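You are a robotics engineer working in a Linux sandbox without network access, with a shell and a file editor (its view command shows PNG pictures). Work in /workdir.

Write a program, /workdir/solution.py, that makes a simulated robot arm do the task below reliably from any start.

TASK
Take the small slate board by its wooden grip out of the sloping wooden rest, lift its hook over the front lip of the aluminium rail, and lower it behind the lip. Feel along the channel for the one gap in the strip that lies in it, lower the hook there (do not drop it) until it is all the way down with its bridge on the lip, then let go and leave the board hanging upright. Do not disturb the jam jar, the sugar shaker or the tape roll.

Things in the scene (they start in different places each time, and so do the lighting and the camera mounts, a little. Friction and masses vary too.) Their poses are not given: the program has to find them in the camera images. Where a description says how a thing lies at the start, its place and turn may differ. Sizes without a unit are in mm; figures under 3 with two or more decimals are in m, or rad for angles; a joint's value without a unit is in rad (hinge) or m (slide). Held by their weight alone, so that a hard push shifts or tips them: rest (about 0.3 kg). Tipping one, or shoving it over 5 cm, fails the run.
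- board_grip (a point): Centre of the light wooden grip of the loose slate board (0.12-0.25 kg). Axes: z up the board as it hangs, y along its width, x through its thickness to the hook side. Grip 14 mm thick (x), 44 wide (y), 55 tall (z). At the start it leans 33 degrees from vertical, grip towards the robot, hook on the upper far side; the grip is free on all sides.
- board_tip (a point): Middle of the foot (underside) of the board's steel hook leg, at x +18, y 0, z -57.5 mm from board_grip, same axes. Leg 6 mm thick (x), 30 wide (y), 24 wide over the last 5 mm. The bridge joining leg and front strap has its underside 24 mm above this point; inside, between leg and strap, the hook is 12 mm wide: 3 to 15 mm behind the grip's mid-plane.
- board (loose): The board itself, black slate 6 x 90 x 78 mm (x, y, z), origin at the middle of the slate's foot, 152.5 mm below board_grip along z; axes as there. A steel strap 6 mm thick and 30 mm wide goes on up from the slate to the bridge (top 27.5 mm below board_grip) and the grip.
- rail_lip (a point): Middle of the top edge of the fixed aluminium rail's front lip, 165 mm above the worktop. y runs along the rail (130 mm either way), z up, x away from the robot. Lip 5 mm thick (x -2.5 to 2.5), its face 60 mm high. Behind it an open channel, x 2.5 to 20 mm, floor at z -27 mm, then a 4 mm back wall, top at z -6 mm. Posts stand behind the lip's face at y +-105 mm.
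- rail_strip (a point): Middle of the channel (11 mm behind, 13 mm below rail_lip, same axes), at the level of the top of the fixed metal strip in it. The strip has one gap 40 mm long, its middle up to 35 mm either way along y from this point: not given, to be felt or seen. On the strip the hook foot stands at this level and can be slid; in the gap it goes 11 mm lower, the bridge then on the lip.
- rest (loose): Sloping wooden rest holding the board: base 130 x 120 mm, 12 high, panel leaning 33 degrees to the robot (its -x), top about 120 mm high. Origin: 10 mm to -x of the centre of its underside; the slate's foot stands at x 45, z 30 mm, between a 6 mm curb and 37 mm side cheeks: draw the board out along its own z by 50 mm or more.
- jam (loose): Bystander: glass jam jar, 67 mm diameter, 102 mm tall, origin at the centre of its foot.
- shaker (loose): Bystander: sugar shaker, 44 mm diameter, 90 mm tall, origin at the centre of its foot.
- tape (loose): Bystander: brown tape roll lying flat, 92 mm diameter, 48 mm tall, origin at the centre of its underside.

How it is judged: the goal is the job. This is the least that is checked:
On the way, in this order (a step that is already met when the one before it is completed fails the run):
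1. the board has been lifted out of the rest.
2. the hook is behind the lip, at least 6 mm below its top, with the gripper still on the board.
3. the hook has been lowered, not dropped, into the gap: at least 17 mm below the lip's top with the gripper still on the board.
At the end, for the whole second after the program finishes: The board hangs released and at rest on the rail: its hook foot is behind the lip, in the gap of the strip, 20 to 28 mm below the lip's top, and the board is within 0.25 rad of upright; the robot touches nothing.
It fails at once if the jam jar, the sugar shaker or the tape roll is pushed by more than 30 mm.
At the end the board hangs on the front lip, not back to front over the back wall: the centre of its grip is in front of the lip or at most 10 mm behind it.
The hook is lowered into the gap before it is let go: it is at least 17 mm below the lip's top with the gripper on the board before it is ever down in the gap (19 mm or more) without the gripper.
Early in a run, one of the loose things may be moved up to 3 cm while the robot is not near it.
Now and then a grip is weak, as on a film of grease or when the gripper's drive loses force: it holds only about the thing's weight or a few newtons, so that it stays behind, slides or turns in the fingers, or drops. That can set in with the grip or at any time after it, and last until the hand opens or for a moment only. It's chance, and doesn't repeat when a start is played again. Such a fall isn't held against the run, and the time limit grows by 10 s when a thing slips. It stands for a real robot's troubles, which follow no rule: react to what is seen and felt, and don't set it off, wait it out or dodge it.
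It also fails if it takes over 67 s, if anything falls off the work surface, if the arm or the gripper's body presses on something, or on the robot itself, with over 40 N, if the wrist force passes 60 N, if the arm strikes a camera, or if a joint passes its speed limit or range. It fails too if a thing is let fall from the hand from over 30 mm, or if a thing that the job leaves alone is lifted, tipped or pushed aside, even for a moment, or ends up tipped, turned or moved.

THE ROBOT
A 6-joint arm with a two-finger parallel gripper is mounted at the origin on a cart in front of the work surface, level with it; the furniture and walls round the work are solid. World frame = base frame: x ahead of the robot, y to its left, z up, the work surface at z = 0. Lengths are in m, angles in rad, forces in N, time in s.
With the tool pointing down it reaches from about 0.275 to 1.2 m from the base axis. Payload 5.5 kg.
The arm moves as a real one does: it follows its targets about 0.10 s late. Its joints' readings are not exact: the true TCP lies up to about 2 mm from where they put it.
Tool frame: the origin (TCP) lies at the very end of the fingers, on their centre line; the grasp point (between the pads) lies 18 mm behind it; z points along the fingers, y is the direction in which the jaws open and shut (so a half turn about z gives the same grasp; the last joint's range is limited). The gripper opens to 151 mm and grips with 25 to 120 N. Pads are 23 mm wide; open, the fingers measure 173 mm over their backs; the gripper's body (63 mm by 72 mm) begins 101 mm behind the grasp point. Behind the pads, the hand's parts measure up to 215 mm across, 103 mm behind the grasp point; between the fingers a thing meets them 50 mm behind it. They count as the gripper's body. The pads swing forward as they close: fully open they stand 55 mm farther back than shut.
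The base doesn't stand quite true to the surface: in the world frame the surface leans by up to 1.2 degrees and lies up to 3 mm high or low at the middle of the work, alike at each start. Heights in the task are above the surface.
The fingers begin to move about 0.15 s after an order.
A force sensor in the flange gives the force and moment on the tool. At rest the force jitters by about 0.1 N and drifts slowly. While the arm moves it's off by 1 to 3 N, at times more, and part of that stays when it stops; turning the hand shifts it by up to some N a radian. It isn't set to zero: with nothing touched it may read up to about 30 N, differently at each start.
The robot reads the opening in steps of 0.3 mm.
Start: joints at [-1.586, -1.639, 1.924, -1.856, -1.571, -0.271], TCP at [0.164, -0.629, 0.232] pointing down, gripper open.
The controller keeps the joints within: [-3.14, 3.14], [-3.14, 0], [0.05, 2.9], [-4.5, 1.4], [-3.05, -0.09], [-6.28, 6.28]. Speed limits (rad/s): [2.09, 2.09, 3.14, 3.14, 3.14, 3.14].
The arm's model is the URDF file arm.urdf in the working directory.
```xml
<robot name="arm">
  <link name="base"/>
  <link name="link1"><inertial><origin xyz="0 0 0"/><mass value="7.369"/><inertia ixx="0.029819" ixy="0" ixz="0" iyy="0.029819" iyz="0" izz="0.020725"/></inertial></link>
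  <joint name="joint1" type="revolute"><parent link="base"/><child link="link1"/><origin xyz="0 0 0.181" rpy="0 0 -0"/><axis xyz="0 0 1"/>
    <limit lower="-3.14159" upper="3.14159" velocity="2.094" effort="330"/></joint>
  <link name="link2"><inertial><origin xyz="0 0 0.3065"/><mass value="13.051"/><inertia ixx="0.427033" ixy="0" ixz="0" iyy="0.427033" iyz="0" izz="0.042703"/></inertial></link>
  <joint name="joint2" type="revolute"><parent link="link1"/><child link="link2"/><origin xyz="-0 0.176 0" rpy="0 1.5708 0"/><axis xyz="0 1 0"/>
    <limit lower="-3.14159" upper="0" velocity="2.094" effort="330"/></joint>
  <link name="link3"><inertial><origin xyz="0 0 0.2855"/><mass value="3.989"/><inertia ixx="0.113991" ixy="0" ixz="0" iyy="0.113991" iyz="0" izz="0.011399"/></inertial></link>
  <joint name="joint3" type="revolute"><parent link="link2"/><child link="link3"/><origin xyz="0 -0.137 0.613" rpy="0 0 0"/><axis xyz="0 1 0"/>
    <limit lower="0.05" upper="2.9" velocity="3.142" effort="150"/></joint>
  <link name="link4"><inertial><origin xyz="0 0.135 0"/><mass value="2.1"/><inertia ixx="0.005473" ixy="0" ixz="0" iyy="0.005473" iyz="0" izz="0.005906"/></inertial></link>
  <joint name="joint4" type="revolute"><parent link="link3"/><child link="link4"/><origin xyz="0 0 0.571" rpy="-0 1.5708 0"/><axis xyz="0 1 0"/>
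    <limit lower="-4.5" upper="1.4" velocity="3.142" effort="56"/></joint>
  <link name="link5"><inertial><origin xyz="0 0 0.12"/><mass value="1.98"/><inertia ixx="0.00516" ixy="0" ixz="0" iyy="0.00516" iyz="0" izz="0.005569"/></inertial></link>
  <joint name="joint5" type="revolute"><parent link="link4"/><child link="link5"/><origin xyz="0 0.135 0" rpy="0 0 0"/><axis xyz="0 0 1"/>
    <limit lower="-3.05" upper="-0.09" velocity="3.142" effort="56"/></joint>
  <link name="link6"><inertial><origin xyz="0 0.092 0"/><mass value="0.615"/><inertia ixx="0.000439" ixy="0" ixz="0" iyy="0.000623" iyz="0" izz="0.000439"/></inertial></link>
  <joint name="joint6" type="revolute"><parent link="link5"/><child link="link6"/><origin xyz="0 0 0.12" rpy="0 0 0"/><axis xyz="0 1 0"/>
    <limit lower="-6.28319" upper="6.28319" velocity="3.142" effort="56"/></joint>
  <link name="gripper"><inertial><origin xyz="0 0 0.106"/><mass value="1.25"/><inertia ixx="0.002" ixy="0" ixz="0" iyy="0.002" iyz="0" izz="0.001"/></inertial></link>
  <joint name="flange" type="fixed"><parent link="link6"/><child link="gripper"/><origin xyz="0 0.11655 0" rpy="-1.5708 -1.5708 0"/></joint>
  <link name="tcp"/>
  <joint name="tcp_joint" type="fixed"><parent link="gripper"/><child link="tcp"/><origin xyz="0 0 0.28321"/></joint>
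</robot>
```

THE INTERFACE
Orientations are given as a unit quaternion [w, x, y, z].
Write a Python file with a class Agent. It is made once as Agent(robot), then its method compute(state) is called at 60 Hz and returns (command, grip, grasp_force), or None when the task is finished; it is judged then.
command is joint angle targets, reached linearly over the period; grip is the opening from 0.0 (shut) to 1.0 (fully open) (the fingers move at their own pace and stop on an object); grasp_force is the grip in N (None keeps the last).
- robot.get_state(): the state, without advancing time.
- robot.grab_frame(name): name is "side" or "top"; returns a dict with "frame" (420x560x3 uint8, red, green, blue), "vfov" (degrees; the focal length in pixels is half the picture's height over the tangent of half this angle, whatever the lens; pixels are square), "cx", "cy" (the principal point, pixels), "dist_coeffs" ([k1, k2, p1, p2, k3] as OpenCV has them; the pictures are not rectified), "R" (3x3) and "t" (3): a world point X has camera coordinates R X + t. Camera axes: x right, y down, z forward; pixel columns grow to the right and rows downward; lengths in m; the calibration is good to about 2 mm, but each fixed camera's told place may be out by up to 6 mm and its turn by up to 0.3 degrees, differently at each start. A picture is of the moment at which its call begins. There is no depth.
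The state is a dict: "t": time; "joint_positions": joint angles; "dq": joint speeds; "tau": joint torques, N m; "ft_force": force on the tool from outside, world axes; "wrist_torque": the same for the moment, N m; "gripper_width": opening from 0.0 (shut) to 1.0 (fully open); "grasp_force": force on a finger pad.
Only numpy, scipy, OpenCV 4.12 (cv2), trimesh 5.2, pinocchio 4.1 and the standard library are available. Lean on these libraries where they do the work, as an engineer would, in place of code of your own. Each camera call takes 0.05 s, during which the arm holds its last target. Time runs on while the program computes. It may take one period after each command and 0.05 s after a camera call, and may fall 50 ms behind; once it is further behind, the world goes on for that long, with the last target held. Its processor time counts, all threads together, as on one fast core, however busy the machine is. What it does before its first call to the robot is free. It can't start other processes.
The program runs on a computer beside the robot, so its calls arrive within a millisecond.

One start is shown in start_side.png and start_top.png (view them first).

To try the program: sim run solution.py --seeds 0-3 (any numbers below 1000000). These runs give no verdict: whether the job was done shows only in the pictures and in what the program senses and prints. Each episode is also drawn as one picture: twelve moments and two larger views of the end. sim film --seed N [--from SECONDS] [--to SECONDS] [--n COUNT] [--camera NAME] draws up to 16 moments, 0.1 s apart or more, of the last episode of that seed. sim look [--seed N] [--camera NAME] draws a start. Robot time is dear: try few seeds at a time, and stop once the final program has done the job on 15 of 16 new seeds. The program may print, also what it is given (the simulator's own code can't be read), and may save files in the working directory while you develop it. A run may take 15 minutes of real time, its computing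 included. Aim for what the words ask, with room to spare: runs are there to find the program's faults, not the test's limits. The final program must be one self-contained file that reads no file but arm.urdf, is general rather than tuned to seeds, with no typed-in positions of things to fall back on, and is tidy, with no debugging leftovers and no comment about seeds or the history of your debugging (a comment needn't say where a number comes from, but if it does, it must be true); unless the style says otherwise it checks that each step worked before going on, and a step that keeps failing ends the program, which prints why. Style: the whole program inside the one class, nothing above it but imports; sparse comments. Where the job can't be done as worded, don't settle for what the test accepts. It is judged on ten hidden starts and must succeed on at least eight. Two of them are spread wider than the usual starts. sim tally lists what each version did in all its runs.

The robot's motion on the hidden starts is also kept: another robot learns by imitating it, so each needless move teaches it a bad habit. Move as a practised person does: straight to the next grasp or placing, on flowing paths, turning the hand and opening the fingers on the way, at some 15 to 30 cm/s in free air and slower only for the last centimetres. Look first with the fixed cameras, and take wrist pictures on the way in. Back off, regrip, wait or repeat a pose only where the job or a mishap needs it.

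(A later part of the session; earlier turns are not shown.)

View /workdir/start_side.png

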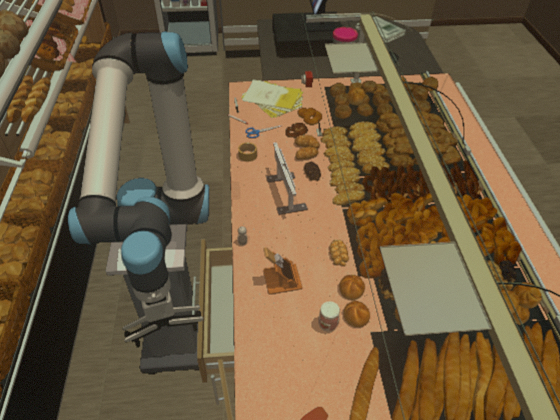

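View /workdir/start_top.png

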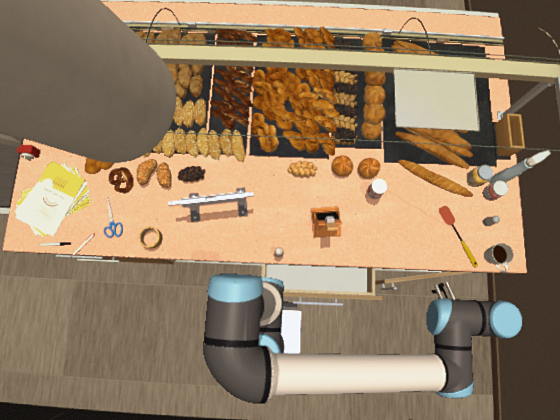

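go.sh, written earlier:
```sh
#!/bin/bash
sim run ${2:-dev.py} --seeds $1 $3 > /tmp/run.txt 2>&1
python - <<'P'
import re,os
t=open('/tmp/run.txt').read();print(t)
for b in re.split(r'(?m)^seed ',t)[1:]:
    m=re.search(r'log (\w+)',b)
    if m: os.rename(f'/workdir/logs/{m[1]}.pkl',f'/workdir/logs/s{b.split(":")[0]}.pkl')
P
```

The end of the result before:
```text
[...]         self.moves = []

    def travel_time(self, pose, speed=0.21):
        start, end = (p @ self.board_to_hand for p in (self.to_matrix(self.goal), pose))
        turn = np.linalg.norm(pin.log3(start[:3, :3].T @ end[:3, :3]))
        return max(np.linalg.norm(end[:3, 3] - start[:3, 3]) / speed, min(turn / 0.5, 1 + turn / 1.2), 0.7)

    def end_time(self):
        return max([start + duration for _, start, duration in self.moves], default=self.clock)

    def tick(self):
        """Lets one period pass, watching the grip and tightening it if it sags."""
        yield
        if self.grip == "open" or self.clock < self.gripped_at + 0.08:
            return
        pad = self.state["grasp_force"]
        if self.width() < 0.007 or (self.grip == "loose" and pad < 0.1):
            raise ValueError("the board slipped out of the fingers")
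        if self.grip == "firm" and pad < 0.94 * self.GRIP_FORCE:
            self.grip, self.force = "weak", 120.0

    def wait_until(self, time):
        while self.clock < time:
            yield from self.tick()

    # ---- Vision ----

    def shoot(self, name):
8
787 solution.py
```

```bash
cd /workdir && cat -n solution.py | sed -n 1,420p
```

```bash
cd /workdir && cat -n solution.py | sed -n 420,800p
```

```bash
cd /workdir && cat go.sh dev.py fault.py faults.json; sim tally | tail -40
```

```text
     1	import itertools
     2	from collections import deque
     3	from types import SimpleNamespace
     4	
     5	import cv2
     6	import numpy as np
     7	import pinocchio as pin
     8	from scipy.spatial.transform import Rotation
     9	
    10	
    11	class Agent:
    12	    """Takes the slate board from its rest and hangs it in the rail's gap.
    13	
    14	    The job is one generator that yields once per control period. Motions are given as
    15	    poses of the board's frame. Shapes are boxes (material, x0, x1, y0, y1, z0, z1) in mm.
    16	    """
    17	
    18	    DT = 1 / 60
    19	    STROKE = 0.151
    20	    JAWS_OPEN = 0.054
    21	    GRIP_FORCE = 50.0
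    22	    PINCH = 0.04385  # this opening presses the grip's sides with a few newtons
    23	    SURFACE = (-0.008, 0.016, 0.009)  # base mounting: worktop height = a + b x + c y
    24	    WRIST_REACH = 0.62  # keeps the wrist in front of the counter's glass shelf
    25	    GRASP_Z = 0.155
    26	    TIP_Z = 0.095
    27	    X, Y, Z = np.eye(3)
    28	
    29	    BOARD = [(0, -3, 3, -45, 45, 0, 78), (1, -3.2, 3.2, -15, 15, 68, 119),
    30	             (1, -3, 21, -15, 15, 119, 125), (1, 15, 21, -15, 15, 95, 119),
    31	             (2, -7, 7, -22, 22, 125, 180)]
    32	    CRADLE = [(3, -17, -3, -49, 49, -16, 108), (3, -3, 12, -49, 49, -16, 0),
    33	              (3, 4.5, 12, -49, 49, 0, 6), (3, -3, 8.5, 47.5, 56, 0, 37),
    34	              (3, -3, 8.5, -56, -47.5, 0, 37)]
    35	    REST = [(4, -55, 75, -60, 60, 0, 12), (4, -22, 27, -34, 34, 12, 45)]
    36	    RAIL = [(5, -2.5, 2.5, -130, 130, -60, 0), (5, 2.5, 24, -130, 130, -31, -27),
    37	            (5, 20, 24, -130, 130, -27, -6),
    38	            (5, 3, 22, 96, 114, -157, -31), (5, 3, 22, -114, -96, -157, -31),
    39	            (6, -44, 84, 85.5, 124.5, -165, -157), (6, -44, 84, -124.5, -85.5, -165, -157)]
    40	    STRIP = [(7, 3, 19.5, 20, 171, -27, -13), (7, 3, 19.5, -171, -20, -27, -13)]
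    41	    PALM = [(8, -32.5, 32.5, -19, 19, 155, 225), (9, -33, 33, -16.5, 16.5, 117, 155),
    42	            (-1, -45, 45, -45, 45, 225, 300)]
    43	    FINGER = [(9, 27, 36.5, -11.5, 11.5, -12, 25), (9, 30.5, 45, -11.5, 11.5, 25, 59)]
    44	    LINKS = [(10, -8, 8, 16, 21, -93, 0), (10, -8, 8, -21, -16, -93, 0),
    45	             (9, -22, -14, 9.5, 13.5, -85, -15), (9, -22, -14, -13.5, -9.5, -85, -15)]
    46	
    47	    # Points (look, x, y, z) by which a thing is picked out in the pictures.
    48	    REST_MARKS = ([("dark", 25, y, 65) for y in (-30, 0, 30)] + [("steel", -5, 0, 135)]
    49	                  + [("wood", x, y, 12) for x in (-45, 65) for y in (-48, 0, 48)]
    50	                  + [("table", x, y, 0) for x in (-75, 95) for y in (-45, 45)]
    51	                  + [("table", x, y, 0) for x in (-35, 50) for y in (-80, 80)])
    52	    RAIL_MARKS = ([("shiny", 11, y, 155) for y in range(-120, 121, 30)]
    53	                  + [("iron", x, y, 6) for x in (-36, -15, 50, 77) for y in (-115, -95, 95, 115)])
    54	    STRIP_MARKS = [(look, 11, side * y, 152) for side in (-1, 1)
    55	                   for look, ys in (("shiny", (146, 156, 166)), ("dull", (176, 186, 196)))
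    56	                   for y in ys]
    57	    FALLEN_MARKS = ([("dark", x, y, 6) for x in (85, 113, 141) for y in (-33, 0, 33)]
    58	                    + [("steel", 42, 0, 22), ("wood", -12, 0, 16), ("wood", 12, 0, 16)]
    59	                    + [("table", x, y, 0) for x, y in ((113, -60), (113, 60), (168, 0), (50, -35), (50, 35))])
    60	
    61	    def __init__(self, robot):
    62	        cv2.setNumThreads(1)
    63	        self.robot = robot
    64	        self.model = pin.buildModelFromUrdf("arm.urdf")
    65	        self.data = self.model.createData()
    66	        self.tcp = self.model.getFrameId("tcp")
    67	        self.corner_index = np.array(list(itertools.product((0, 1), repeat=3)))
    68	        self.hand_to_tcp = self.frame((0, 0, -0.018), np.pi * (self.X - self.Y) / np.sqrt(2))
    69	        self.rest_to_board = self.frame((0.045, 0, 0.030), -np.radians(33) * self.Y)
    70	        self.board_to_hand = np.eye(4)
    71	        self.shift = {"top": np.zeros(2), "side": np.zeros(2)}
    72	        self.wrenches = deque(maxlen=8)
    73	        self.opening = self.STROKE
    74	        self.moves = []
    75	        self.swing = (np.zeros(6), 0.0, 1.0)
    76	        self.clock = self.lead = self.sent = 0.0
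    77	        self.state = self.q = self.command = self.goal = self.unloaded = None
    78	        self.force, self.grip, self.gripped_at = self.GRIP_FORCE, "open", 0.0
    79	        self.gap = None
    80	        self.job, self.background = self.run(), iter(())
    81	
    82	    def compute(self, state):
    83	        if self.state is None:
    84	            self.state = state
    85	            self.q = self.command = np.array(state["joint_positions"])
    86	            self.set_grasp(np.eye(4))
    87	        self.clock += min(state["t"] - self.state["t"], 0.07)
    88	        self.state = state
    89	        self.wrenches.append(np.r_[state["ft_force"], state["wrist_torque"]])
    90	        try:
    91	            next(self.job)
    92	            next(self.background, None)
    93	        except StopIteration:
    94	            return None
    95	        except RuntimeError as error:
    96	            print("Giving up:", error)
    97	            return None
    98	        self.q = self.inverse_kinematics(self.to_matrix(self.setpoint()), self.q)
    99	        step = self.q - self.remainder(*self.swing) - self.command
   100	        # The clock is slowed when a joint would come near its speed limit.
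   101	        elapsed = max(self.clock + self.lead - self.sent, self.DT)
   102	        excess = max(1.0, np.max(np.abs(step) / self.model.velocityLimit) / (0.65 * elapsed))
   103	        self.clock -= elapsed * (1 - 1 / excess)
   104	        self.sent = self.clock + self.lead
   105	        self.command = self.command + step / excess
   106	        return self.command, self.opening / self.STROKE, self.force
   107	
   108	    # ---- The job ----
   109	
   110	    def run(self):
   111	        home = self.hand_pose(self.q)
   112	        first = [self.shoot(name) for name in self.shift]
   113	        rest = yield from self.find(first, self.REST_MARKS, range(-60, 61, 6), "rest")
   114	        rail = yield from self.find(first, self.RAIL_MARKS, range(-42, 43, 3), "rail")
   115	        arrival = self.reach(rest @ self.rest_to_board, rail)
   116	        yield from self.wait_until(arrival - 0.45)
   117	        shots = yield from self.look()
   118	        yield from self.correct_cameras(shots)
   119	        board = yield from self.locate_in_rest(shots, rest)
   120	        if board is None:
   121	            raise RuntimeError("the board is not in its rest")
   122	        self.background = self.locate_gap(first, rail)
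   123	        for _ in range(5):
   124	            try:
   125	                if board is not None:
   126	                    yield from self.pick(board)
   127	                    yield from self.carry(self.gap, 0.032)
   128	                else:
   129	                    yield from self.pick_fallen(home, self.gap)
   130	                    yield from self.carry(self.gap, 0.05)
   131	                    yield from self.square_on_lip(self.gap)
   132	                yield from self.hook_over_lip(self.gap)
   133	                yield from self.feel_for_gap(self.gap)
   134	                yield from self.release()
   135	                return
   136	            except ValueError as mishap:
   137	                print("Mishap:", mishap)
   138	            self.stop()
   139	            self.let_go(self.JAWS_OPEN)
   140	            yield from self.wait_until(self.clock + 0.6)
   141	            if board is not None:
   142	                board = yield from self.locate_in_rest((yield from self.look()), rest)
   143	        raise RuntimeError("the board kept slipping")
   144	
   145	    def choose_grasp(self, board, rail):
   146	        """Grips across the thickness, leaning sideways only to keep the wrist off the base."""
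   147	        def grasp(lean):
   148	            return self.frame(self.GRASP_Z * self.Z, np.radians(lean) * self.X)
   149	
   150	        def merit(lean):
   151	            wrist = board @ self.frame(0.06 * self.Z) @ grasp(lean) @ [0, 0, 0.382, 1]
   152	            hanging = rail @ grasp(lean) @ [0, 0, 0.3, 1]
   153	            return (min(np.hypot(*wrist[:2]), 0.32) - 2 * max(hanging[0] - self.WRIST_REACH, 0)
   154	                    - 1e-4 * abs(lean))
   155	
   156	        self.set_grasp(grasp(max(range(-35, 36, 5), key=merit)))
   157	
   158	    def reach(self, board, rail):
   159	        """Swings round the base to just above the grip; returns when the swing will end."""
   160	        self.choose_grasp(board, rail)
   161	        self.opening = self.JAWS_OPEN
   162	        arrival = self.swing_to(board @ self.frame(0.11 * self.Z))
   163	        self.move(board @ self.frame(0.06 * self.Z), 1.0, arrival - 0.4 - self.clock)
   164	        return arrival
   165	
   166	    def enter(self, board):
   167	        """Straddles the grip, a touch to the hook side so that closing does not press the rest."""
   168	        above = board @ self.frame((0.0025, 0, 0.06))
   169	        aside = np.linalg.norm((np.linalg.inv(above) @ self.to_matrix(self.goal))[:2, 3])
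   170	        delay = min(10 * aside, 0.2 + aside / 0.15)
   171	        self.move(above, 0.4 + delay)
   172	        self.move(above @ self.frame(-0.06 * self.Z), 0.9, delay)
   173	
   174	    def arrive(self, along, opening):
   175	        """Sees the strokes out, narrowing the jaws at the end; backs off if the fingers strike."""
   176	        tare = self.tare()
   177	        while self.clock < self.end_time():
   178	            if self.clock > self.end_time() - 0.3:
   179	                self.opening = opening
   180	            if (self.tare(3) - tare)[:3] @ along > 8:
   181	                self.stop(at_once=True)
   182	                self.move(self.frame(0.05 * along) @ self.to_matrix(self.goal), 0.6)
   183	                yield from self.wait_until(self.end_time())
   184	                raise ValueError("the fingers struck something")
   185	            yield
   186	
   187	    def close(self, thickness):
   188	        deadline = self.clock + 1.0
   189	        while self.state["grasp_force"] < 0.5 * self.GRIP_FORCE and self.clock < deadline:
   190	            self.opening = max(self.opening - 0.06 * self.DT, 0.0)
   191	            yield
   192	        if abs(self.width() - thickness) > 0.005:
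   193	            raise ValueError("the fingers missed the grip")
   194	        self.opening, self.grip, self.gripped_at = 0.0, "firm", self.clock
   195	
   196	    def let_go(self, opening):
   197	        self.opening, self.force, self.grip = opening, self.GRIP_FORCE, "open"
   198	
   199	    def pick(self, board):
   200	        """Grips the board and draws it along itself; a grip that fades is taken afresh."""
   201	        along = board[:3, 2]
   202	        self.enter(board)
   203	        yield from self.check_unmoved(board)
   204	        yield from self.arrive(along, 0.024)
   205	        seated = self.to_matrix(self.goal)
   206	        for _ in range(3):
   207	            yield from self.close(0.014)
   208	            self.move(seated @ self.frame(0.065 * self.Z), 0.8)
   209	            while self.clock < self.end_time() - 0.3 and self.grip != "weak":
   210	                yield from self.tick()
   211	            if self.grip != "weak":
   212	                return
   213	            print("Mishap: the grip is weak, so the board goes back into the rest")
   214	            self.stop()
   215	            drawn = np.linalg.norm(self.goal[:3] - seated[:3, 3])
   216	            self.move(seated @ self.frame(-0.002 * self.X), 0.3 + drawn / 0.04)
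   217	            tare = self.tare()
   218	            while self.clock < self.end_time() and (self.tare(2) - tare)[:3] @ along < 8:
   219	                yield from self.tick()
   220	            self.stop(at_once=True)
   221	            self.let_go(0.026)
   222	            self.move(seated, 0.4, 0.3)
   223	            yield from self.wait_until(self.end_time())
   224	        raise RuntimeError("the grip stays weak")
   225	
   226	    def pick_fallen(self, home, gap):
   227	        """Pinches a lying board's grip by its sides, so lightly that it swings upright when lifted."""
   228	        raised = self.frame(max(0.15 - self.goal[2], 0) * self.Z) @ self.to_matrix(self.goal)
   229	        self.move(raised, self.travel_time(raised))
   230	        yield from self.wait_until(self.end_time())
   231	        yield from self.wait_until(self.swing_to(home @ np.linalg.inv(self.board_to_hand), 0.28))
   232	        board = yield from self.locate_fallen((yield from self.look()))
   233	        pivot = board @ self.frame(0.147 * self.Z)
   234	        from_rail = np.linalg.inv(gap) @ pivot
   235	        if abs(from_rail[1, 3]) < 0.24 and abs(from_rail[0, 3] - 0.011) < 0.04 + 0.05 * abs(from_rail[0, 1]):
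   236	            raise RuntimeError("the fallen board's grip lies under the rail, where the hand does not fit")
   237	        facing = -np.sign(board[2, 0]) * board[:3, 2]
   238	        yaw = np.arctan2(facing[1], facing[0])
   239	        upright = self.on_surface(*pivot[:2, 3], yaw)
   240	        upright[2, 3] = max(pivot[2, 3], upright[2, 3] + 0.007) - 0.147
   241	        self.set_grasp(self.frame(0.16 * self.Z, -np.copysign(np.pi / 2, yaw) * self.Z))
   242	        self.opening = 0.066
   243	        yield from self.wait_until(self.swing_to(self.frame(0.22 * self.Z) @ upright, 0.25) - 0.3)
   244	        self.move(self.frame(0.02 * self.Z) @ upright, 1.3)
   245	        self.move(upright, 0.9, 0.9)
   246	        yield from self.arrive(self.Z, 0.054)
   247	        yield from self.close(0.044)
   248	        self.opening, self.grip = self.PINCH, "loose"
   249	        self.move(self.frame(0.19 * self.Z) @ upright, 2.0, 0.4)
   250	        yield from self.wait_until(self.end_time())
   251	        # Swinging about a corner of the pads leaves the board lower and to one side.
   252	        self.set_grasp(self.frame((0.007 * np.sign(board[2, 0]), 0, 0.01)) @ self.board_to_hand)
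   253	
   254	    def carry(self, gap, standoff):
   255	        """Arches the board over the things on the worktop to the front of the lip."""
   256	        start = self.to_matrix(self.goal)
   257	        front = self.hook_at(gap, -standoff, -0.014, 0.015)
   258	        behind_lip = (np.linalg.inv(gap) @ start)[0, 3] > -0.025
   259	        high = [pose.copy() for pose in (start, front)]
   260	        for pose in high:
   261	            pose[2, 3] = 0.22 if behind_lip else 0.145  # clear even if the board slides in the fingers
   262	        rise = max(0.9, (high[0][2, 3] - start[2, 3]) / 0.16)
   263	        duration, delay = self.travel_time(front), rise - (0.5 if behind_lip else 0.65)
   264	        self.move(high[0], rise)
   265	        self.move(high[1], duration, delay)
   266	        self.move(front, 1.0, delay + duration - (0.5 if behind_lip else 0.6))
   267	        yield from self.wait_until(self.end_time() - 0.25)
   268	
   269	    def square_on_lip(self, gap):
   270	        """Lets the lip's face push a loosely held board upright, then grips it firmly."""
   271	        self.move(self.hook_at(gap, -0.0055, -0.014, 0.017), 1.3)
   272	        yield from self.wait_until(self.end_time() + 0.15)
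   273	        yield from self.close(0.044)
   274	        self.move(self.hook_at(gap, -0.022, -0.014, 0.017), 0.5)
   275	        yield from self.wait_until(self.end_time() + 0.15)
   276	
   277	    def hook_over_lip(self, gap):
   278	        """Moves in, hook above the lip, until the slate touches the lip's face."""
   279	        for _ in range(4):
   280	            _, y, z = self.goal_in(gap)
   281	            self.move(self.hook_at(gap, -0.02, y, z), 0.6)
   282	            tare = self.tare(3)
   283	            x = self.hook_in(gap)[0]
   284	            while self.side_force(tare, gap, self.X) > (-1.0 if x > -0.012 else -2.0):
   285	                x = self.hook_in(gap)[0]
   286	                if x > 0.02:
   287	                    raise RuntimeError("the lip was not felt")
   288	                tare += 0.03 * (self.tare(1) - tare)
   289	                self.nudge(gap, 0.02 * self.X)
   290	                yield from self.tick()
   291	            self.stop()
   292	            if x > -0.015:
   293	                self.move(self.hook_at(gap, x - 0.003, y, z), 0.25)
   294	                return
   295	            print("Mishap: the board has slid down and its hook meets the lip")
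   296	            self.move(self.hook_at(gap, -0.034, y, z), 0.4)
   297	            self.move(self.hook_at(gap, -0.034, y, z + 0.015), 0.5, 0.15)
   298	            yield from self.wait_until(self.end_time() + 0.15)
   299	        raise RuntimeError("the hook does not clear the lip")
   300	
   301	    def feel_for_gap(self, gap):
   302	        """Sets the hook on the strip just short of the gap and slides it until it sinks in.
   303	
   304	        A grip that gives way cannot drag the hook far, so it goes to where the gap was seen.
   305	        """
   306	        yield from self.wait_until(self.clock + 0.15)
   307	        if self.grip == "firm":
   308	            level = yield from self.lower(gap, self.goal_in(gap)[2] - 0.028)
   309	            if (yield from self.sweep(gap, level, [0.012, -0.035, 0.035])):
   310	                return
   311	            if self.grip == "firm":
   312	                raise RuntimeError("the gap was not found")
   313	        print("Mishap: the grip gives way, so the hook goes straight to the gap")
   314	        self.grip = "nursed"
   315	        x, y, z = self.goal_in(gap)
   316	        self.move(self.hook_at(gap, x, 0.001, max(z, -0.012)), 0.1 + abs(y) / 0.025)
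   317	        yield from self.wait_until(self.end_time() + 0.15)
   318	        level = yield from self.lower(gap, -0.02)
   319	        if level > -0.0215 and not (yield from self.sweep(gap, level, [0.01, -0.008, 0.001])):
   320	            print("The grip is too weak to feel the gap's ends; the board is left where the gap was seen")
   321	
   322	    def sweep(self, gap, level, limits):
   323	        """Slides to each limit in turn; true once the hook has sunk, or is stopped both ways."""
   324	        wall = None
   325	        for limit in limits:
   326	            heading = np.sign(limit - self.hook_in(gap)[1])
   327	            for _ in range(8):
   328	                if self.grip == "weak":
   329	                    return False
   330	                event = yield from self.slide(gap, heading, limit)
   331	                if event != "free":
   332	                    break
   333	                self.move(self.frame(heading * 0.005 * gap[:3, 1]) @ self.to_matrix(self.goal), 0.4)
   334	                depth = yield from self.lower(gap, level - 0.011)
   335	                if depth < level - 0.0085:
   336	                    return True
   337	            y = self.hook_in(gap)[1]
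   338	            if event == "wall" and wall is not None and abs(y - wall) < 0.018:
   339	                self.move(self.frame((wall - y) / 2 * gap[:3, 1]) @ self.to_matrix(self.goal), 0.4)
   340	                yield from self.wait_until(self.end_time())
   341	                return True
   342	            wall = y if event == "wall" else None
   343	            if event == "end":
   344	                yield from self.lower(gap, level, fresh=False)
   345	        return False
   346	
   347	    def lower(self, gap, expected, fresh=True):
   348	        """Lowers the hook until it bears firmly or the grip gives way; returns its height."""
   349	        start = self.clock
   350	        free_at = z = self.hook_in(gap)[2]
   351	        while fresh and self.clock < start + 0.1 or self.support(gap) < 4.5:
   352	            z = self.hook_in(gap)[2]
   353	            if fresh and self.clock < start + 0.1:
   354	                self.unloaded = self.tare(4)
   355	            if self.support(gap) < 1.8:
   356	                free_at = z
   357	            if free_at - z > 0.0025 and self.grip == "firm":
   358	                self.grip = "weak"
   359	            if self.grip == "weak":
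   360	                break
   361	            if z < -0.04:
   362	                raise RuntimeError("the hook missed the rail")
   363	            self.nudge(gap, -np.clip(4 * (z - expected - 0.002), 0.008, 0.028) * self.Z)
   364	            yield from self.tick()
   365	        self.goal[2] += z - 0.0002 - self.goal_in(gap)[2]
   366	        yield from self.wait_until(self.clock + 0.15)
   367	        return z
   368	
   369	    def slide(self, gap, heading, limit):
   370	        """Slides the hook along with a light pressure until it loses its footing or is stopped."""
   371	        start = self.clock
   372	        while heading * (self.hook_in(gap)[1] - limit) < 0 and self.grip != "weak":
   373	            support = self.support(gap, 4)
   374	            if self.clock > start + 0.2:
   375	                if support < 1.0:
   376	                    return "free"
   377	                if heading * self.side_force(self.unloaded, gap, self.Y) < -4.0:
   378	                    return "wall"
   379	            self.nudge(gap, (0, heading * 0.014, np.clip(0.0006 * (support - 3.0), -0.002, 0.004)))
   380	            yield from self.tick()
   381	        return "end"
   382	
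   383	    def release(self):
   384	        held, deadline = self.width(), self.clock + 1.5
   385	        self.let_go(held + 0.028)
   386	        while self.width() < held + 0.018:
   387	            if self.clock > deadline:
   388	                raise RuntimeError("the fingers do not open")
   389	            yield
   390	        self.move(self.frame(0.07 * self.Z) @ self.to_matrix(self.goal), 0.6)
   391	        yield from self.wait_until(self.end_time() + 0.1)
   392	
   393	    # ---- Touch ----
   394	
   395	    def width(self):
   396	        return self.state["gripper_width"] * self.STROKE
   397	
   398	    def tare(self, count=8):
   399	        return np.mean(list(self.wrenches)[-count:], axis=0)
   400	
   401	    def support(self, gap, count=2):
   402	        return (self.tare(count) - self.unloaded)[:3] @ gap[:3, 2]
   403	
   404	    def side_force(self, tare, gap, axis):
   405	        """Force on the hook along a rail axis, from the moment, which is the quieter signal."""
   406	        hand = self.hand_pose(self.state["joint_positions"])
   407	        lever = (self.board_pose() @ [0.018, 0, self.TIP_Z, 1] - hand @ [0, 0, 0.265, 1])[:3]
   408	        change = self.tare(1) - tare
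   409	        moment = change[3:] - np.cross(lever, gap[:3, 2] * (change[:3] @ gap[:3, 2]))
   410	        arm = np.cross(lever, gap[:3, :3] @ axis)
   411	        return moment @ arm / (arm @ arm)
   412	
   413	    def hook_at(self, gap, x, y, z):
   414	        """Upright board pose with its mid-plane at x, y and the hook's foot at z."""
   415	        return gap @ self.frame((x, y, z - self.TIP_Z))
   416	
   417	    def hook_in(self, gap, board=None):
   418	        board = self.board_pose() if board is None else board
   419	        return (np.linalg.inv(gap) @ board @ [0, 0, self.TIP_Z, 1])[:3]
   420
```

```text
   420	
   421	    def goal_in(self, gap):
   422	        return self.hook_in(gap, self.to_matrix(self.goal))
   423	
   424	    # ---- Motion ----
   425	
   426	    @staticmethod
   427	    def frame(position=(0, 0, 0), turn=(0, 0, 0)):
   428	        return pin.SE3(pin.exp3(np.array(turn, float)), np.array(position, float)).homogeneous
   429	
   430	    @staticmethod
   431	    def to_matrix(vector):
   432	        return pin.SE3(pin.rpy.rpyToMatrix(vector[3:]), vector[:3]).homogeneous
   433	
   434	    @staticmethod
   435	    def to_vector(pose):
   436	        return np.r_[pose[:3, 3], Rotation.from_matrix(pose[:3, :3]).as_euler("xyz")]
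   437	
   438	    def hand_pose(self, q):
   439	        pin.framesForwardKinematics(self.model, self.data, np.asarray(q))
   440	        return self.data.oMf[self.tcp].homogeneous @ np.linalg.inv(self.hand_to_tcp)
   441	
   442	    def board_pose(self):
   443	        return self.hand_pose(self.state["joint_positions"]) @ np.linalg.inv(self.board_to_hand)
   444	
   445	    def inverse_kinematics(self, board, q, steps=3):
   446	        target = pin.SE3(board @ self.board_to_hand @ self.hand_to_tcp)
   447	        for _ in range(steps):
   448	            jacobian = pin.computeFrameJacobian(self.model, self.data, q, self.tcp)
   449	            pin.framesForwardKinematics(self.model, self.data, q)
   450	            error = pin.log6(self.data.oMf[self.tcp].actInv(target)).vector
   451	            step = np.linalg.solve(jacobian.T @ jacobian + 1e-5 * np.eye(6), jacobian.T @ error)
   452	            q = np.clip(q + step / max(1.0, 5 * np.abs(step).max()),
   453	                        self.model.lowerPositionLimit + 0.03, self.model.upperPositionLimit - 0.03)
   454	        return q
   455	
   456	    def set_grasp(self, board_to_hand):
   457	        self.board_to_hand = board_to_hand
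   458	        self.goal = self.to_vector(self.hand_pose(self.q) @ np.linalg.inv(board_to_hand))
   459	        self.moves = []
   460	
   461	    def move(self, pose, duration, delay=0.0):
   462	        """Adds a smooth stroke to a new goal; strokes that overlap in time blend."""
   463	        goal = self.to_vector(pose)
   464	        self.moves.append((goal - self.goal, self.clock + delay, duration))
   465	        self.goal = goal
   466	
   467	    def swing_to(self, pose, speed=0.21):
   468	        """A stroke that is straight in joint space; returns when it will end."""
   469	        start = self.hand_pose(self.q)
   470	        wrists = [hand @ [0, 0, 0.382, 1] for hand in (start, pose @ self.board_to_hand)]
   471	        turn = np.diff([np.arctan2(y, x) for x, y, _, _ in wrists])[0]
   472	        q = self.inverse_kinematics(pose, self.q + turn * np.array([1, 0, 0, 0, 0, 1]), 40)
   473	        if not np.allclose(self.hand_pose(q), pose @ self.board_to_hand, atol=2e-3):
   474	            raise RuntimeError("the board is out of reach")
   475	        duration = max(self.travel_time(pose, speed), np.max(np.abs(q - self.q) / self.model.velocityLimit) / 0.3)
   476	        self.swing = (q - self.q, self.clock, duration)
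   477	        self.q, self.goal, self.moves = q, self.to_vector(pose), []
   478	        return self.clock + duration
   479	
   480	    def remainder(self, change, start, duration):
   481	        u = np.clip((self.clock + self.lead - start) / duration, 0, 1)
   482	        return change * (1 - u * u * (3 - 2 * u))
   483	
   484	    def setpoint(self):
   485	        return self.goal - sum(self.remainder(*move) for move in self.moves)
   486	
   487	    def nudge(self, axes, velocity):
   488	        self.goal[:3] += axes[:3, :3] @ velocity * self.DT
   489	
   490	    def stop(self, at_once=False):
   491	        """Ends all strokes at the present setpoint, or at the arm's lagging pose."""
   492	        self.goal = self.to_vector(self.board_pose()) if at_once else self.setpoint()
   493	        self.moves = []
   494	
   495	    def travel_time(self, pose, speed=0.21):
   496	        start, end = (p @ self.board_to_hand for p in (self.to_matrix(self.goal), pose))
   497	        turn = np.linalg.norm(pin.log3(start[:3, :3].T @ end[:3, :3]))
   498	        return max(np.linalg.norm(end[:3, 3] - start[:3, 3]) / speed, min(turn / 0.5, 1 + turn / 1.2), 0.7)
   499	
   500	    def end_time(self):
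   501	        return max([start + duration for _, start, duration in self.moves], default=self.clock)
   502	
   503	    def tick(self):
   504	        """Lets one period pass, watching the grip and tightening it if it sags."""
   505	        yield
   506	        if self.grip == "open" or self.clock < self.gripped_at + 0.08:
   507	            return
   508	        pad = self.state["grasp_force"]
   509	        if self.width() < 0.007 or (self.grip == "loose" and pad < 0.1):
   510	            raise ValueError("the board slipped out of the fingers")
   511	        if self.grip == "firm" and pad < 0.94 * self.GRIP_FORCE:
   512	            self.grip, self.force = "weak", 120.0
   513	
   514	    def wait_until(self, time):
   515	        while self.clock < time:
   516	            yield from self.tick()
   517	
   518	    # ---- Vision ----
   519	
   520	    def shoot(self, name):
   521	        q = self.robot.get_state()["joint_positions"]
   522	        shot = SimpleNamespace(name=name, hand=self.hand_pose(q), **self.robot.grab_frame(name))
   523	        shot.focal = shot.frame.shape[0] / 2 / np.tan(np.radians(shot.vfov) / 2)
   524	        shot.eye = -shot.R.T @ shot.t
   525	        return shot
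   526	
   527	    def look(self, names=("top", "side")):
   528	        shots = []
   529	        for name in names:
   530	            self.lead = 0.025  # the arm holds its target during the camera call
   531	            yield
   532	            self.lead = 0.0
   533	            shots.append(self.shoot(name))
   534	            for _ in range(2):
   535	                yield
   536	        return shots
   537	
   538	    def project(self, shot, points):
   539	        local = points @ shot.R.T + shot.t
   540	        ray = local[..., :2] / local[..., 2:]
   541	        ray = ray * (1 + shot.dist_coeffs[0] * np.sum(ray * ray, axis=-1, keepdims=True))
   542	        return ray * shot.focal + (shot.cx, shot.cy) + self.shift[shot.name]
   543	
   544	    def on_surface(self, x, y, yaw):
   545	        height, slope_x, slope_y = self.SURFACE
   546	        return (self.frame((x, y, height + slope_x * x + slope_y * y), (slope_y, -slope_x, 0))
   547	                @ self.frame(turn=yaw * self.Z))
   548	
   549	    def plan_view(self, shot, xs, ys, height):
   550	        x, y = np.meshgrid(xs, ys, indexing="ij")
   551	        z = height + self.SURFACE[0] + self.SURFACE[1] * x + self.SURFACE[2] * y
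   552	        pixels = self.project(shot, np.stack([x, y, z], axis=-1)).astype(np.float32)
   553	        return cv2.remap(shot.frame, pixels, None, cv2.INTER_LINEAR).astype(np.float32) + 8
   554	
   555	    def likeness(self, shot, look, xs, ys, height):
   556	        """How well a level plane suits a look, judged against the worktop's colour."""
   557	        table = self.plan_view(shot, np.arange(0.4, 0.7, 0.02), np.arange(-0.5, 0.5, 0.02), 0)
   558	        table = np.sort(table.reshape(-1, 3), axis=0)[table.size // 6]
   559	        red, green, blue = cv2.split(self.plan_view(shot, xs, ys, height) / table)
   560	        light, cool = (red + green + blue) / 3, 5 * np.log(blue / red)
   561	        shiny = np.minimum(cool, 5 * (light - 0.7))
   562	        looks = {"table": 1 - np.abs(cool) - np.abs(light - 1), "dark": 5 * (0.6 - light),
   563	                 "steel": np.minimum(cool, 5 * (light - 0.35)),
   564	                 "wood": -0.6 * cool, "shiny": shiny, "dull": 1 - shiny,
   565	                 "iron": np.minimum(cool, 4 * (0.9 - light))}
   566	        return cv2.GaussianBlur(looks[look].clip(0, 1), (0, 0), 0.7)
   567	
   568	    def search(self, shots, marks, yaws, area, step=0.005):
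   569	        """Tries every place in the area and every yaw; returns the best score and pose."""
   570	        pad = int(max(np.hypot(x, y) for _, x, y, _ in marks) / 1000 / step) + 1
   571	        xs, ys = (np.arange(low - pad * step, high + (pad + 0.5) * step, step) for low, high in area)
   572	        maps = {}
   573	        for look, z in {(m[0], m[3]) for m in marks}:
   574	            maps[look, z] = sum(self.likeness(s, look, xs, ys, z / 1000) for s in shots) / len(shots)
   575	            yield
   576	        best = (-1.0, None)
   577	        rows, cols = len(xs) - 2 * pad, len(ys) - 2 * pad
   578	        for count, yaw in enumerate(np.radians(yaws)):
   579	            votes = {}
   580	            for look, x, y, z in marks:
   581	                offset = complex(x, y) * np.exp(1j * yaw) / 1000 / step
   582	                i, j = pad + round(offset.real), pad + round(offset.imag)
   583	                votes.setdefault(look, []).append(maps[look, z][i:i + rows, j:j + cols])
   584	            score = np.prod([sum(v) / len(v) for v in votes.values()], axis=0)
   585	            i, j = np.unravel_index(score.argmax(), score.shape)
   586	            if score[i, j] > best[0]:
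   587	                best = (score[i, j], self.on_surface(xs[pad + i], ys[pad + j], yaw))
   588	            if count % 12 == 11:
   589	                yield
   590	        return best[0] ** (1 / len(votes)), best[1]
   591	
   592	    def find(self, shots, marks, yaws, name, area=((0.33, 0.75), (-0.6, 0.6))):
   593	        score, pose = yield from self.search(shots, marks, yaws, area)
   594	        if score < 0.4:
   595	            raise RuntimeError(f"the {name} was not found in the pictures")
   596	        return pose
   597	
   598	    @staticmethod
   599	    def around(pose, radius):
   600	        return [(c - radius, c + radius) for c in pose[:2, 3]]
   601	
   602	    def correct_cameras(self, shots):
   603	        """Shifts each picture so that the hand appears where the joints put it."""
   604	        for shot in shots:
   605	            hand = yield from self.fit([shot], self.hand_boxes(), shot.hand, [0] * 6, [2.0],
   606	                                       blurs=(2.5, 2.5, 1.5, 1.5, 0.8, 0.8))
   607	            self.shift[shot.name] += hand.shifts[0]
   608	
   609	    def locate_in_rest(self, shots, rest):
   610	        """The board's pose, or None if it is not in the rest."""
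   611	        yaws = np.degrees(self.to_vector(rest)[5]) + np.arange(-18, 19, 3)
   612	        score, rest = yield from self.search(shots, self.REST_MARKS, yaws, self.around(rest, 0.06))
   613	        if score < 0.6:
   614	            return None
   615	        boxes = self.place(np.eye(4), self.REST) + self.place(self.rest_to_board, self.BOARD + self.CRADLE)
   616	        rest = yield from self.fit(shots, boxes, rest, (8, 8, 1, 0, 0, 100), (0.5, 0.25), hide_hand=True)
   617	        for shot, shift in zip(shots, rest.shifts):
   618	            self.shift[shot.name] += shift
   619	        return rest.pose @ self.rest_to_board
   620	
   621	    def check_unmoved(self, board):
   622	        rest = board @ np.linalg.inv(self.rest_to_board)
   623	        shots = yield from self.look(["top"])
   624	        score, seen = yield from self.search(shots, self.REST_MARKS, [np.degrees(self.to_vector(rest)[5])],
   625	                                             self.around(rest, 0.04), 0.004)
   626	        if score > 0.6 and np.linalg.norm(seen[:2, 3] - rest[:2, 3]) > 0.014:
   627	            raise ValueError("the rest has been moved")
   628	
   629	    def locate_fallen(self, shots):
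   630	        spot = yield from self.find(shots, self.FALLEN_MARKS, range(0, 360, 5), "fallen board",
   631	                                    ((0.27, 0.68), (-0.5, 0.5)))
   632	        hook_up = spot @ self.frame((0.1525, 0, 0.003), -1.54 * self.Y)
   633	        hook_down = spot @ self.frame((0.15, 0, 0.003), -1.38 * self.Y) @ self.frame(turn=np.pi * self.Z)
   634	        fits = []
   635	        for guess in (hook_up, hook_down):
   636	            fits.append((yield from self.fit(shots, self.place(np.eye(4), self.BOARD), guess, (1, 8, 8, 100, 8, 0),
   637	                                             (0.5, 0.5), blurs=[1.5] * 3 + [0.8] * 3)))
   638	        return min(fits, key=lambda fit: fit.misfit).pose
   639	
   640	    def locate_gap(self, shots, rail):
   641	        """The gap lies at the middle of the strip, whose ends stand out of the channel."""
   642	        yaw = np.degrees(self.to_vector(rail)[5])
   643	        _, strip = yield from self.search(shots[:1], self.STRIP_MARKS, [yaw], self.around(rail, 0.042), 0.003)
   644	        along = self.frame((np.linalg.inv(rail) @ strip)[1, 3] * self.Y)
   645	        boxes = self.place(np.eye(4), self.RAIL) + self.place(along, self.STRIP)
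   646	        lip = yield from self.fit(shots, boxes, rail @ self.frame(0.165 * self.Z), (8, 8, 1, 0, 0, 100), (0.4, 0.4))
   647	        gap = yield from self.fit(shots, self.place(np.eye(4), self.STRIP), lip.pose @ along, (0, 8, 0, 0, 0, 0),
   648	                                  (0.2, 0.4), still=self.place(lip.pose, self.RAIL), blurs=[1.5] * 5 + [0.8] * 2)
   649	        self.gap = gap.pose
   650	
   651	    @staticmethod
   652	    def place(pose, boxes):
   653	        return [(pose, box[0], np.reshape(box[1:], (3, 2)) / 1000) for box in boxes]
   654	
   655	    def hand_boxes(self):
   656	        """The hand as it is when opened to JAWS_OPEN."""
   657	        boxes = self.place(np.eye(4), self.PALM)
   658	        for side in (self.frame(), self.frame(turn=np.pi * self.Z)):
   659	            boxes += self.place(side, self.FINGER)
   660	            boxes += self.place(side @ self.frame((0.022, 0, 0.1343), -0.336 * self.Y), self.LINKS)
   661	        return boxes
   662	
   663	    def outline(self, shot, box):
   664	        pose, _, extents = box
   665	        pixels = self.project(shot, extents[[0, 1, 2], self.corner_index] @ pose[:3, :3].T + pose[:3, 3])
   666	        return pixels.min(axis=0), pixels.max(axis=0)
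   667	
   668	    def window(self, shot, boxes):
   669	        """The part of a picture round some boxes, with four rays through each pixel."""
   670	        bounds = np.vstack([self.outline(shot, box) for box in boxes if box[1] >= 0])
   671	        size = np.array(shot.frame.shape[1::-1])
   672	        low = np.clip(bounds.min(axis=0) - 7, 0, size - 8).astype(int)
   673	        high = np.clip(bounds.max(axis=0) + 8, low + 8, size).astype(int)
   674	        centre = (shot.cx, shot.cy) + self.shift[shot.name]
   675	        grid = np.stack(np.meshgrid(*(np.arange(a - 0.25, b - 0.5, 0.5) for a, b in zip(low, high))), axis=-1)
   676	        flat = cv2.undistortPoints(((grid - centre) / shot.focal).reshape(-1, 1, 2), np.eye(3), shot.dist_coeffs)
   677	        rays = cv2.convertPointsToHomogeneous(flat).reshape(*grid.shape[:2], 3) @ shot.R
   678	        return SimpleNamespace(low=low, rays=np.ascontiguousarray(np.moveaxis(rays, 2, 0), np.float32))
   679	
   680	    def render(self, shot, window, boxes):
   681	        """Ray-casts boxes; returns depth, box number (-1: none) and face axis for each ray."""
   682	        depth = np.full(window.rays.shape[1:], 9, np.float32)
   683	        number, face = np.full(depth.shape, -1), np.zeros(depth.shape, int)
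   684	        for index, box in enumerate(boxes):
   685	            pose, _, extents = box
   686	            low, high = (np.maximum(2 * (p - window.low) + m, 0).astype(int)
   687	                         for p, m in zip(self.outline(shot, box), (0, 3)))
   688	            area = np.s_[low[1]:high[1], low[0]:high[0]]
   689	            turn = pose[:3, :3].T
   690	            walls = (extents - (turn @ (shot.eye - pose[:3, 3]))[:, None]).astype(np.float32)
   691	            rays = np.tensordot(turn.astype(np.float32), window.rays[(slice(None), *area)], 1)
   692	            with np.errstate(divide="ignore", invalid="ignore"):
   693	                first, second = (wall[:, None, None] / rays for wall in walls.T)
   694	            entries = np.minimum(first, second)
   695	            entry = entries.max(axis=0)
   696	            hit = entry < np.minimum(np.maximum(first, second).min(axis=0), depth[area])
   697	            depth[area][hit], number[area][hit] = entry[hit], index
   698	            face[area][hit] = entries[:, hit].argmax(axis=0)
   699	        return depth, number, face
   700	
   701	    def compare(self, shot, window, boxes, moving, pose, shift, blur):
   702	        """Normal equations for the pose's twist (mm, mrad) and the picture's shift (pixels).
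   703	
   704	        The boxes are painted with the colours that suit the picture best, over a background
   705	        filled in from the pixels round them.
   706	        """
   707	        depth, number, face = self.render(shot, window, boxes)
   708	        size = (depth.shape[1] // 2, depth.shape[0] // 2)
   709	
   710	        def smooth(image, sigma):
   711	            return cv2.GaussianBlur(image, (0, 0), sigma)
   712	
   713	        def shrink(image):
   714	            return smooth(cv2.resize(image.astype(np.float32), size, interpolation=cv2.INTER_AREA), blur)
   715	
   716	        offset = np.c_[np.eye(2), window.low + shift]
   717	        seen = smooth(cv2.warpAffine(shot.frame, offset, size, flags=cv2.INTER_CUBIC | cv2.WARP_INVERSE_MAP,
   718	                                     borderMode=cv2.BORDER_REPLICATE).astype(np.float32), blur - 0.1)
   719	        material = np.array([box[1] for box in boxes] + [-2])[number]
   720	        label = np.where(material >= 0, 3 * material + face, -1)
   721	        used = np.flatnonzero(np.bincount(label.ravel() + 1)[1:])
   722	        if not len(used):
   723	            return np.zeros((8, 8)), np.zeros(8), 1.0
   724	        cover = np.dstack([shrink(label == k) for k in used])
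   725	        empty, hidden = shrink(number < 0), shrink(material == -1)
   726	        clear = (empty > 0.95) + np.float32(1e-4)
   727	        background = smooth(seen * clear[..., None], 1.5 + blur) / smooth(clear, 1.5 + blur)[..., None]
   728	        keep = (empty < 0.995) & (hidden < 0.02)
   729	        shares, wanted = cover[keep], (seen - empty[..., None] * background)[keep]
   730	        weight = np.ones((len(shares), 1), np.float32)
   731	        for _ in range(3):
   732	            colours = np.linalg.solve((shares * weight).T @ shares + 0.02 * np.eye(len(used), dtype=np.float32),
   733	                                      (shares * weight).T @ wanted + 2).clip(0, 255)
   734	            residual = wanted - shares @ colours
   735	            weight = 1 / (1 + np.sum(residual ** 2, axis=1, keepdims=True) / 25 ** 2)
   736	        painted = cover @ colours
   737	        slope = np.stack([(np.gradient(painted, axis=a) + np.gradient(empty, axis=a)[..., None] * background)[keep]
   738	                          for a in (1, 0)], axis=-1)
   739	
   740	        # An edge moves with the nearest thing beside it.
   741	        kernel = np.ones((5, 5), np.uint8)
   742	        near, near_moving = (cv2.erode(np.where(mask, depth, 9), kernel)[::2, ::2][keep]
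   743	                             for mask in (number >= 0, (number >= 0) & (number < moving)))
   744	        distance = (shot.R @ pose[:3, 3] + shot.t)[2]
   745	        points = window.rays[:, ::2, ::2][:, keep].T * np.where(near < 9, near, distance)[:, None] + shot.eye
   746	        origin = self.project(shot, pose[:3, 3])
   747	        flow = self.project(shot, pose[:3, 3] + pose[:3, :3].T / 1000) - origin
   748	        linear = slope @ flow.T * (near_moving <= near)[:, None, None]
   749	        angular = np.cross(((points - pose[:3, 3]) @ pose[:3, :3])[:, None], linear)
   750	        jacobian = -np.concatenate([linear, angular, slope], axis=-1)
   751	
   752	        # Shadows change brightness, not hue, so brightness counts for less.
   753	        hue = (painted + empty[..., None] * background)[keep] + 10
   754	        hue /= np.linalg.norm(hue, axis=1, keepdims=True)
   755	        system = np.concatenate([jacobian, residual[..., None]], axis=-1)
   756	        bright = np.einsum("nc,nck->nk", hue, system)
   757	        tint = system - hue[..., None] * bright[:, None]
   758	        rows = np.vstack([bright / np.hypot(30, bright[:, -1:]),
   759	                          (tint / np.sqrt(100 + np.sum(tint[..., -1] ** 2, axis=1))[:, None, None]).reshape(-1, 9)])
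   760	        product = rows.T @ rows
   761	        return product[:8, :8], product[:8, 8], product[8, 8] / len(residual)
   762	
   763	    def fit(self, shots, boxes, pose, spread, slack, still=(), hide_hand=False,
   764	            blurs=(1.5, 1.5, 0.8, 0.8, 0.8)):
   765	        """Refines the pose of some boxes; each picture may shift by about slack pixels."""
   766	        def placed(at, parts):
   767	            return [(at @ local, material, extents) for local, material, extents in parts]
   768	
   769	        windows = [self.window(shot, placed(pose, boxes)) for shot in shots]
   770	        yield
   771	        prior = 1 / np.maximum(np.r_[spread, np.repeat(slack, 2)], 1e-3) ** 2
   772	        x, start = np.zeros(len(prior)), pose
   773	        for blur in blurs:
   774	            hessian, gradient, misfit = np.diag(prior), -prior * x, 0.0
   775	            for i, (shot, window) in enumerate(zip(shots, windows)):
   776	                scene = placed(pose, boxes) + list(still)
   777	                if hide_hand:
   778	                    scene += [(at, -1, extents) for at, _, extents in placed(shot.hand, self.hand_boxes())]
   779	                index = np.r_[:6, 6 + 2 * i, 7 + 2 * i]
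   780	                h, g, cost = self.compare(shot, window, scene, len(boxes), pose, x[index[6:]], blur)
   781	                hessian[np.ix_(index, index)] += h
   782	                gradient[index] += g
   783	                misfit += cost
   784	                yield
   785	            x += np.linalg.solve(hessian, gradient)
   786	            pose = start @ self.frame(x[:3] / 1000, x[3:6] / 1000)
   787	        return SimpleNamespace(pose=pose, shifts=x[6:].reshape(-1, 2), misfit=misfit)
```

```text
#!/bin/bash
sim run ${2:-dev.py} --seeds $1 $3 > /tmp/run.txt 2>&1
python - <<'P'
import re,os
t=open('/tmp/run.txt').read();print(t)
for b in re.split(r'(?m)^seed ',t)[1:]:
    m=re.search(r'log (\w+)',b)
    if m: os.rename(f'/workdir/logs/{m[1]}.pkl',f'/workdir/logs/s{b.split(":")[0]}.pkl')
P
import sys,pickle,inspect,os
sys.path.insert(0,'/workdir')
import numpy as np, solution
np.set_printoptions(suppress=True,linewidth=170,precision=1)
class Agent(solution.Agent):
    def __init__(s,robot):
        super().__init__(robot);s.log=[];s.shots=[];s.info=[];s.last=''
    def stack(s):
        g=s.job;n=[]
        while g is not None and g.gi_frame is not None: n.append(g.gi_code.co_name);g=g.gi_yieldfrom
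        return [k for k in n if k not in('run','tick','wait_until','wrapped','search','fit')]
    def v(s,M): x=s.to_vector(M);return np.r_[x[:3]*1e3,np.degrees(x[3:])]
    def shoot(s,name):
        q=s.robot.get_state()['joint_positions'];h=super().shoot(name)
        s.shots.append((s.state['t'],name,q,{k:getattr(h,k) for k in('frame','vfov','cx','cy','dist_coeffs','R','t')}));return h
    def note(s,*a): print('%.2f'%s.state['t'],*a)
    def compute(s,st):
        s.hook(st)
        out=super().compute(st);n=s.stack();tag=n[-1] if n else ''
        s.log.append(dict(st,tag=tag,act=s.to_vector(s.board_pose()),cmd=s.setpoint(),open=s.opening))
        if out is None or len(s.log)%300==0:
            if out is None:
                s.note('done');[s.shoot(n) for n in s.shift]
                held=[l['grasp_force'] for l in s.log if l['tag'] in('carry','hook_over_lip','lower','slide')]
                if held: print('grip force range %.0f..%.0f'%(min(held[15:] or [0]),max(held)))
            k='%06x'%int(abs(s.log[0]['ft_force'][0])*1e5)
            if out is None: print('log',k)
            if out is None or os.path.exists('/workdir/PARTIAL'): pickle.dump((s.log,s.shots,s.info),open(f'/workdir/logs/{k}.pkl','wb'))
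        return out
    def hook(s,st): pass
def wrap(name,show):
    base=getattr(solution.Agent,name)
    def wrapped(s,*a,**k):
        r=yield from base(s,*a,**k)
        s.info.append((s.state['t'],name,s.gap if name=='locate_gap' else r,s.board_pose(),s.board_to_hand,{k:v.copy() for k,v in s.shift.items()}));s.note(name,*(show(s,a,r) if r is not None or name!='locate_in_rest' else ['none']));return r
    setattr(Agent,name,wrapped)
wrap('locate_in_rest',lambda s,a,r:(s.v(r),'moved',s.v(r@np.linalg.inv(s.rest_to_board))[[0,1,5]]-s.v(a[1])[[0,1,5]],'shift',*s.shift.values(),'lean',s.v(s.board_to_hand)[3].round()))
wrap('locate_gap',lambda s,a,r:(s.v(s.gap),))
wrap('close',lambda s,a,r:('contact w %.1f'%max([l['gripper_width']*151 for l in s.log[-30:] if l['grasp_force']>.2]+[0]),'peakF',np.abs(np.array([l['ft_force'] for l in s.log[-40:]]+[s.state['ft_force']])-s.log[-40]['ft_force']).max(0)))
for n in('hook_over_lip','lower','slide'): wrap(n,lambda s,a,r:(s.hook_in(a[0])*1e3,r if isinstance(r,str) else ''))

wrap('locate_fallen',lambda s,a,r:('grip',(r@[0,0,.1525,1])[:3]*1e3,'z',r[:3,2]*100,'x',r[:3,0]*100))
def snapwrap(name):
    base=getattr(Agent,name)
    def wrapped(s,*a,**k):
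        r=yield from base(s,*a,**k);s.note(name,'pad %.1f w %.1f'%(s.state['grasp_force'],s.width()*1e3));return r
    setattr(Agent,name,wrapped)
snapwrap('pick_fallen');snapwrap('square_on_lip')

_search=Agent.search
def search(s,shots,marks,yaws,area,step=.005):
    r=yield from _search(s,shots,marks,yaws,area,step)
    if step==.004: s.note('glance %.2f'%r[0],(r[1][:2,3]-np.mean(area,1))*1e3)
    elif s.state['t']<1.5: print('score %.2f'%r[0],end=' ')
    return r
Agent.search=search
import sys,json
sys.path.insert(0,'/workdir')
import dev,numpy as np
class Agent(dev.Agent):
    def hook(s,st):
        if not s.log:
            s.f=json.load(open('/workdir/faults.json')).get('%06x'%int(abs(st['ft_force'][0])*1e5),{});print('FAULT',s.f);s.t0=None;s.over=False
        elif s.t0 is None and s.log[-1]['tag']==s.f.get('tag'): s.t0=st['t']+s.f.get('dt',0)
    def compute(s,st):
        o=super().compute(st)
        if o and s.t0 is not None and not s.over and st['t']>=s.t0:
            if st['t']>s.t0+s.f.get('dur',99) or s.opening>0: s.over=True
            else: o=(o[0],s.f['w']/151,o[2])
        return o
    def find(s,shots,marks,*a):
        r=yield from super().find(*(shots,marks)+a)
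        return s.frame(s.f.get('early',(0,0,0)))@r if marks is s.REST_MARKS else r
    def locate_in_rest(s,*a):
        r=yield from super().locate_in_rest(*a)
        return r if r is None else s.frame(s.f.pop('late',(0,0,0)))@r
{"0999f0":{"tag":"hook_over_lip","dt":0.0,"w":18,"dur":0.35},"05db6a":{"early":[0.025,0.017,0]},"007047":{"late":[0.025,-0.015,0]}}
version 1, grab.py: 2 runs, on seeds 0-1; peak wrist force 0 N, highest fall 0 mm, largest shift of a thing to be left alone 0 mm
version 2, grab.py: 12 runs, on seeds 2-13; peak wrist force 0 N, highest fall 0 mm, largest shift of a thing to be left alone 0 mm
version 3, exp1.py: 2 runs, on seeds 0-1; peak wrist force 20 N, highest fall 0 mm, largest shift of a thing to be left alone 3 mm
version 4, dev.py: 6 runs, on seeds 2-7; peak wrist force 15 N, highest fall 0 mm, largest shift of a thing to be left alone 2 mm
version 5, dev.py: 8 runs, on seeds 7-14; peak wrist force 6 N, highest fall 0 mm, largest shift of a thing to be left alone 1 mm
version 6, fault.py: 30 runs, on seeds 7-14; peak wrist force 61 N, highest fall 1252 mm, largest shift of a thing to be left alone 1154 mm
version 7, fault.py: 3 runs, on seeds 8,12-13; peak wrist force 14 N, highest fall 62 mm, largest shift of a thing to be left alone 0 mm
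version 8, dev.py: 12 runs, on seeds 20-31; peak wrist force 17 N, highest fall 0 mm, largest shift of a thing to be left alone 1 mm
The program as it stands hasn't run.
```

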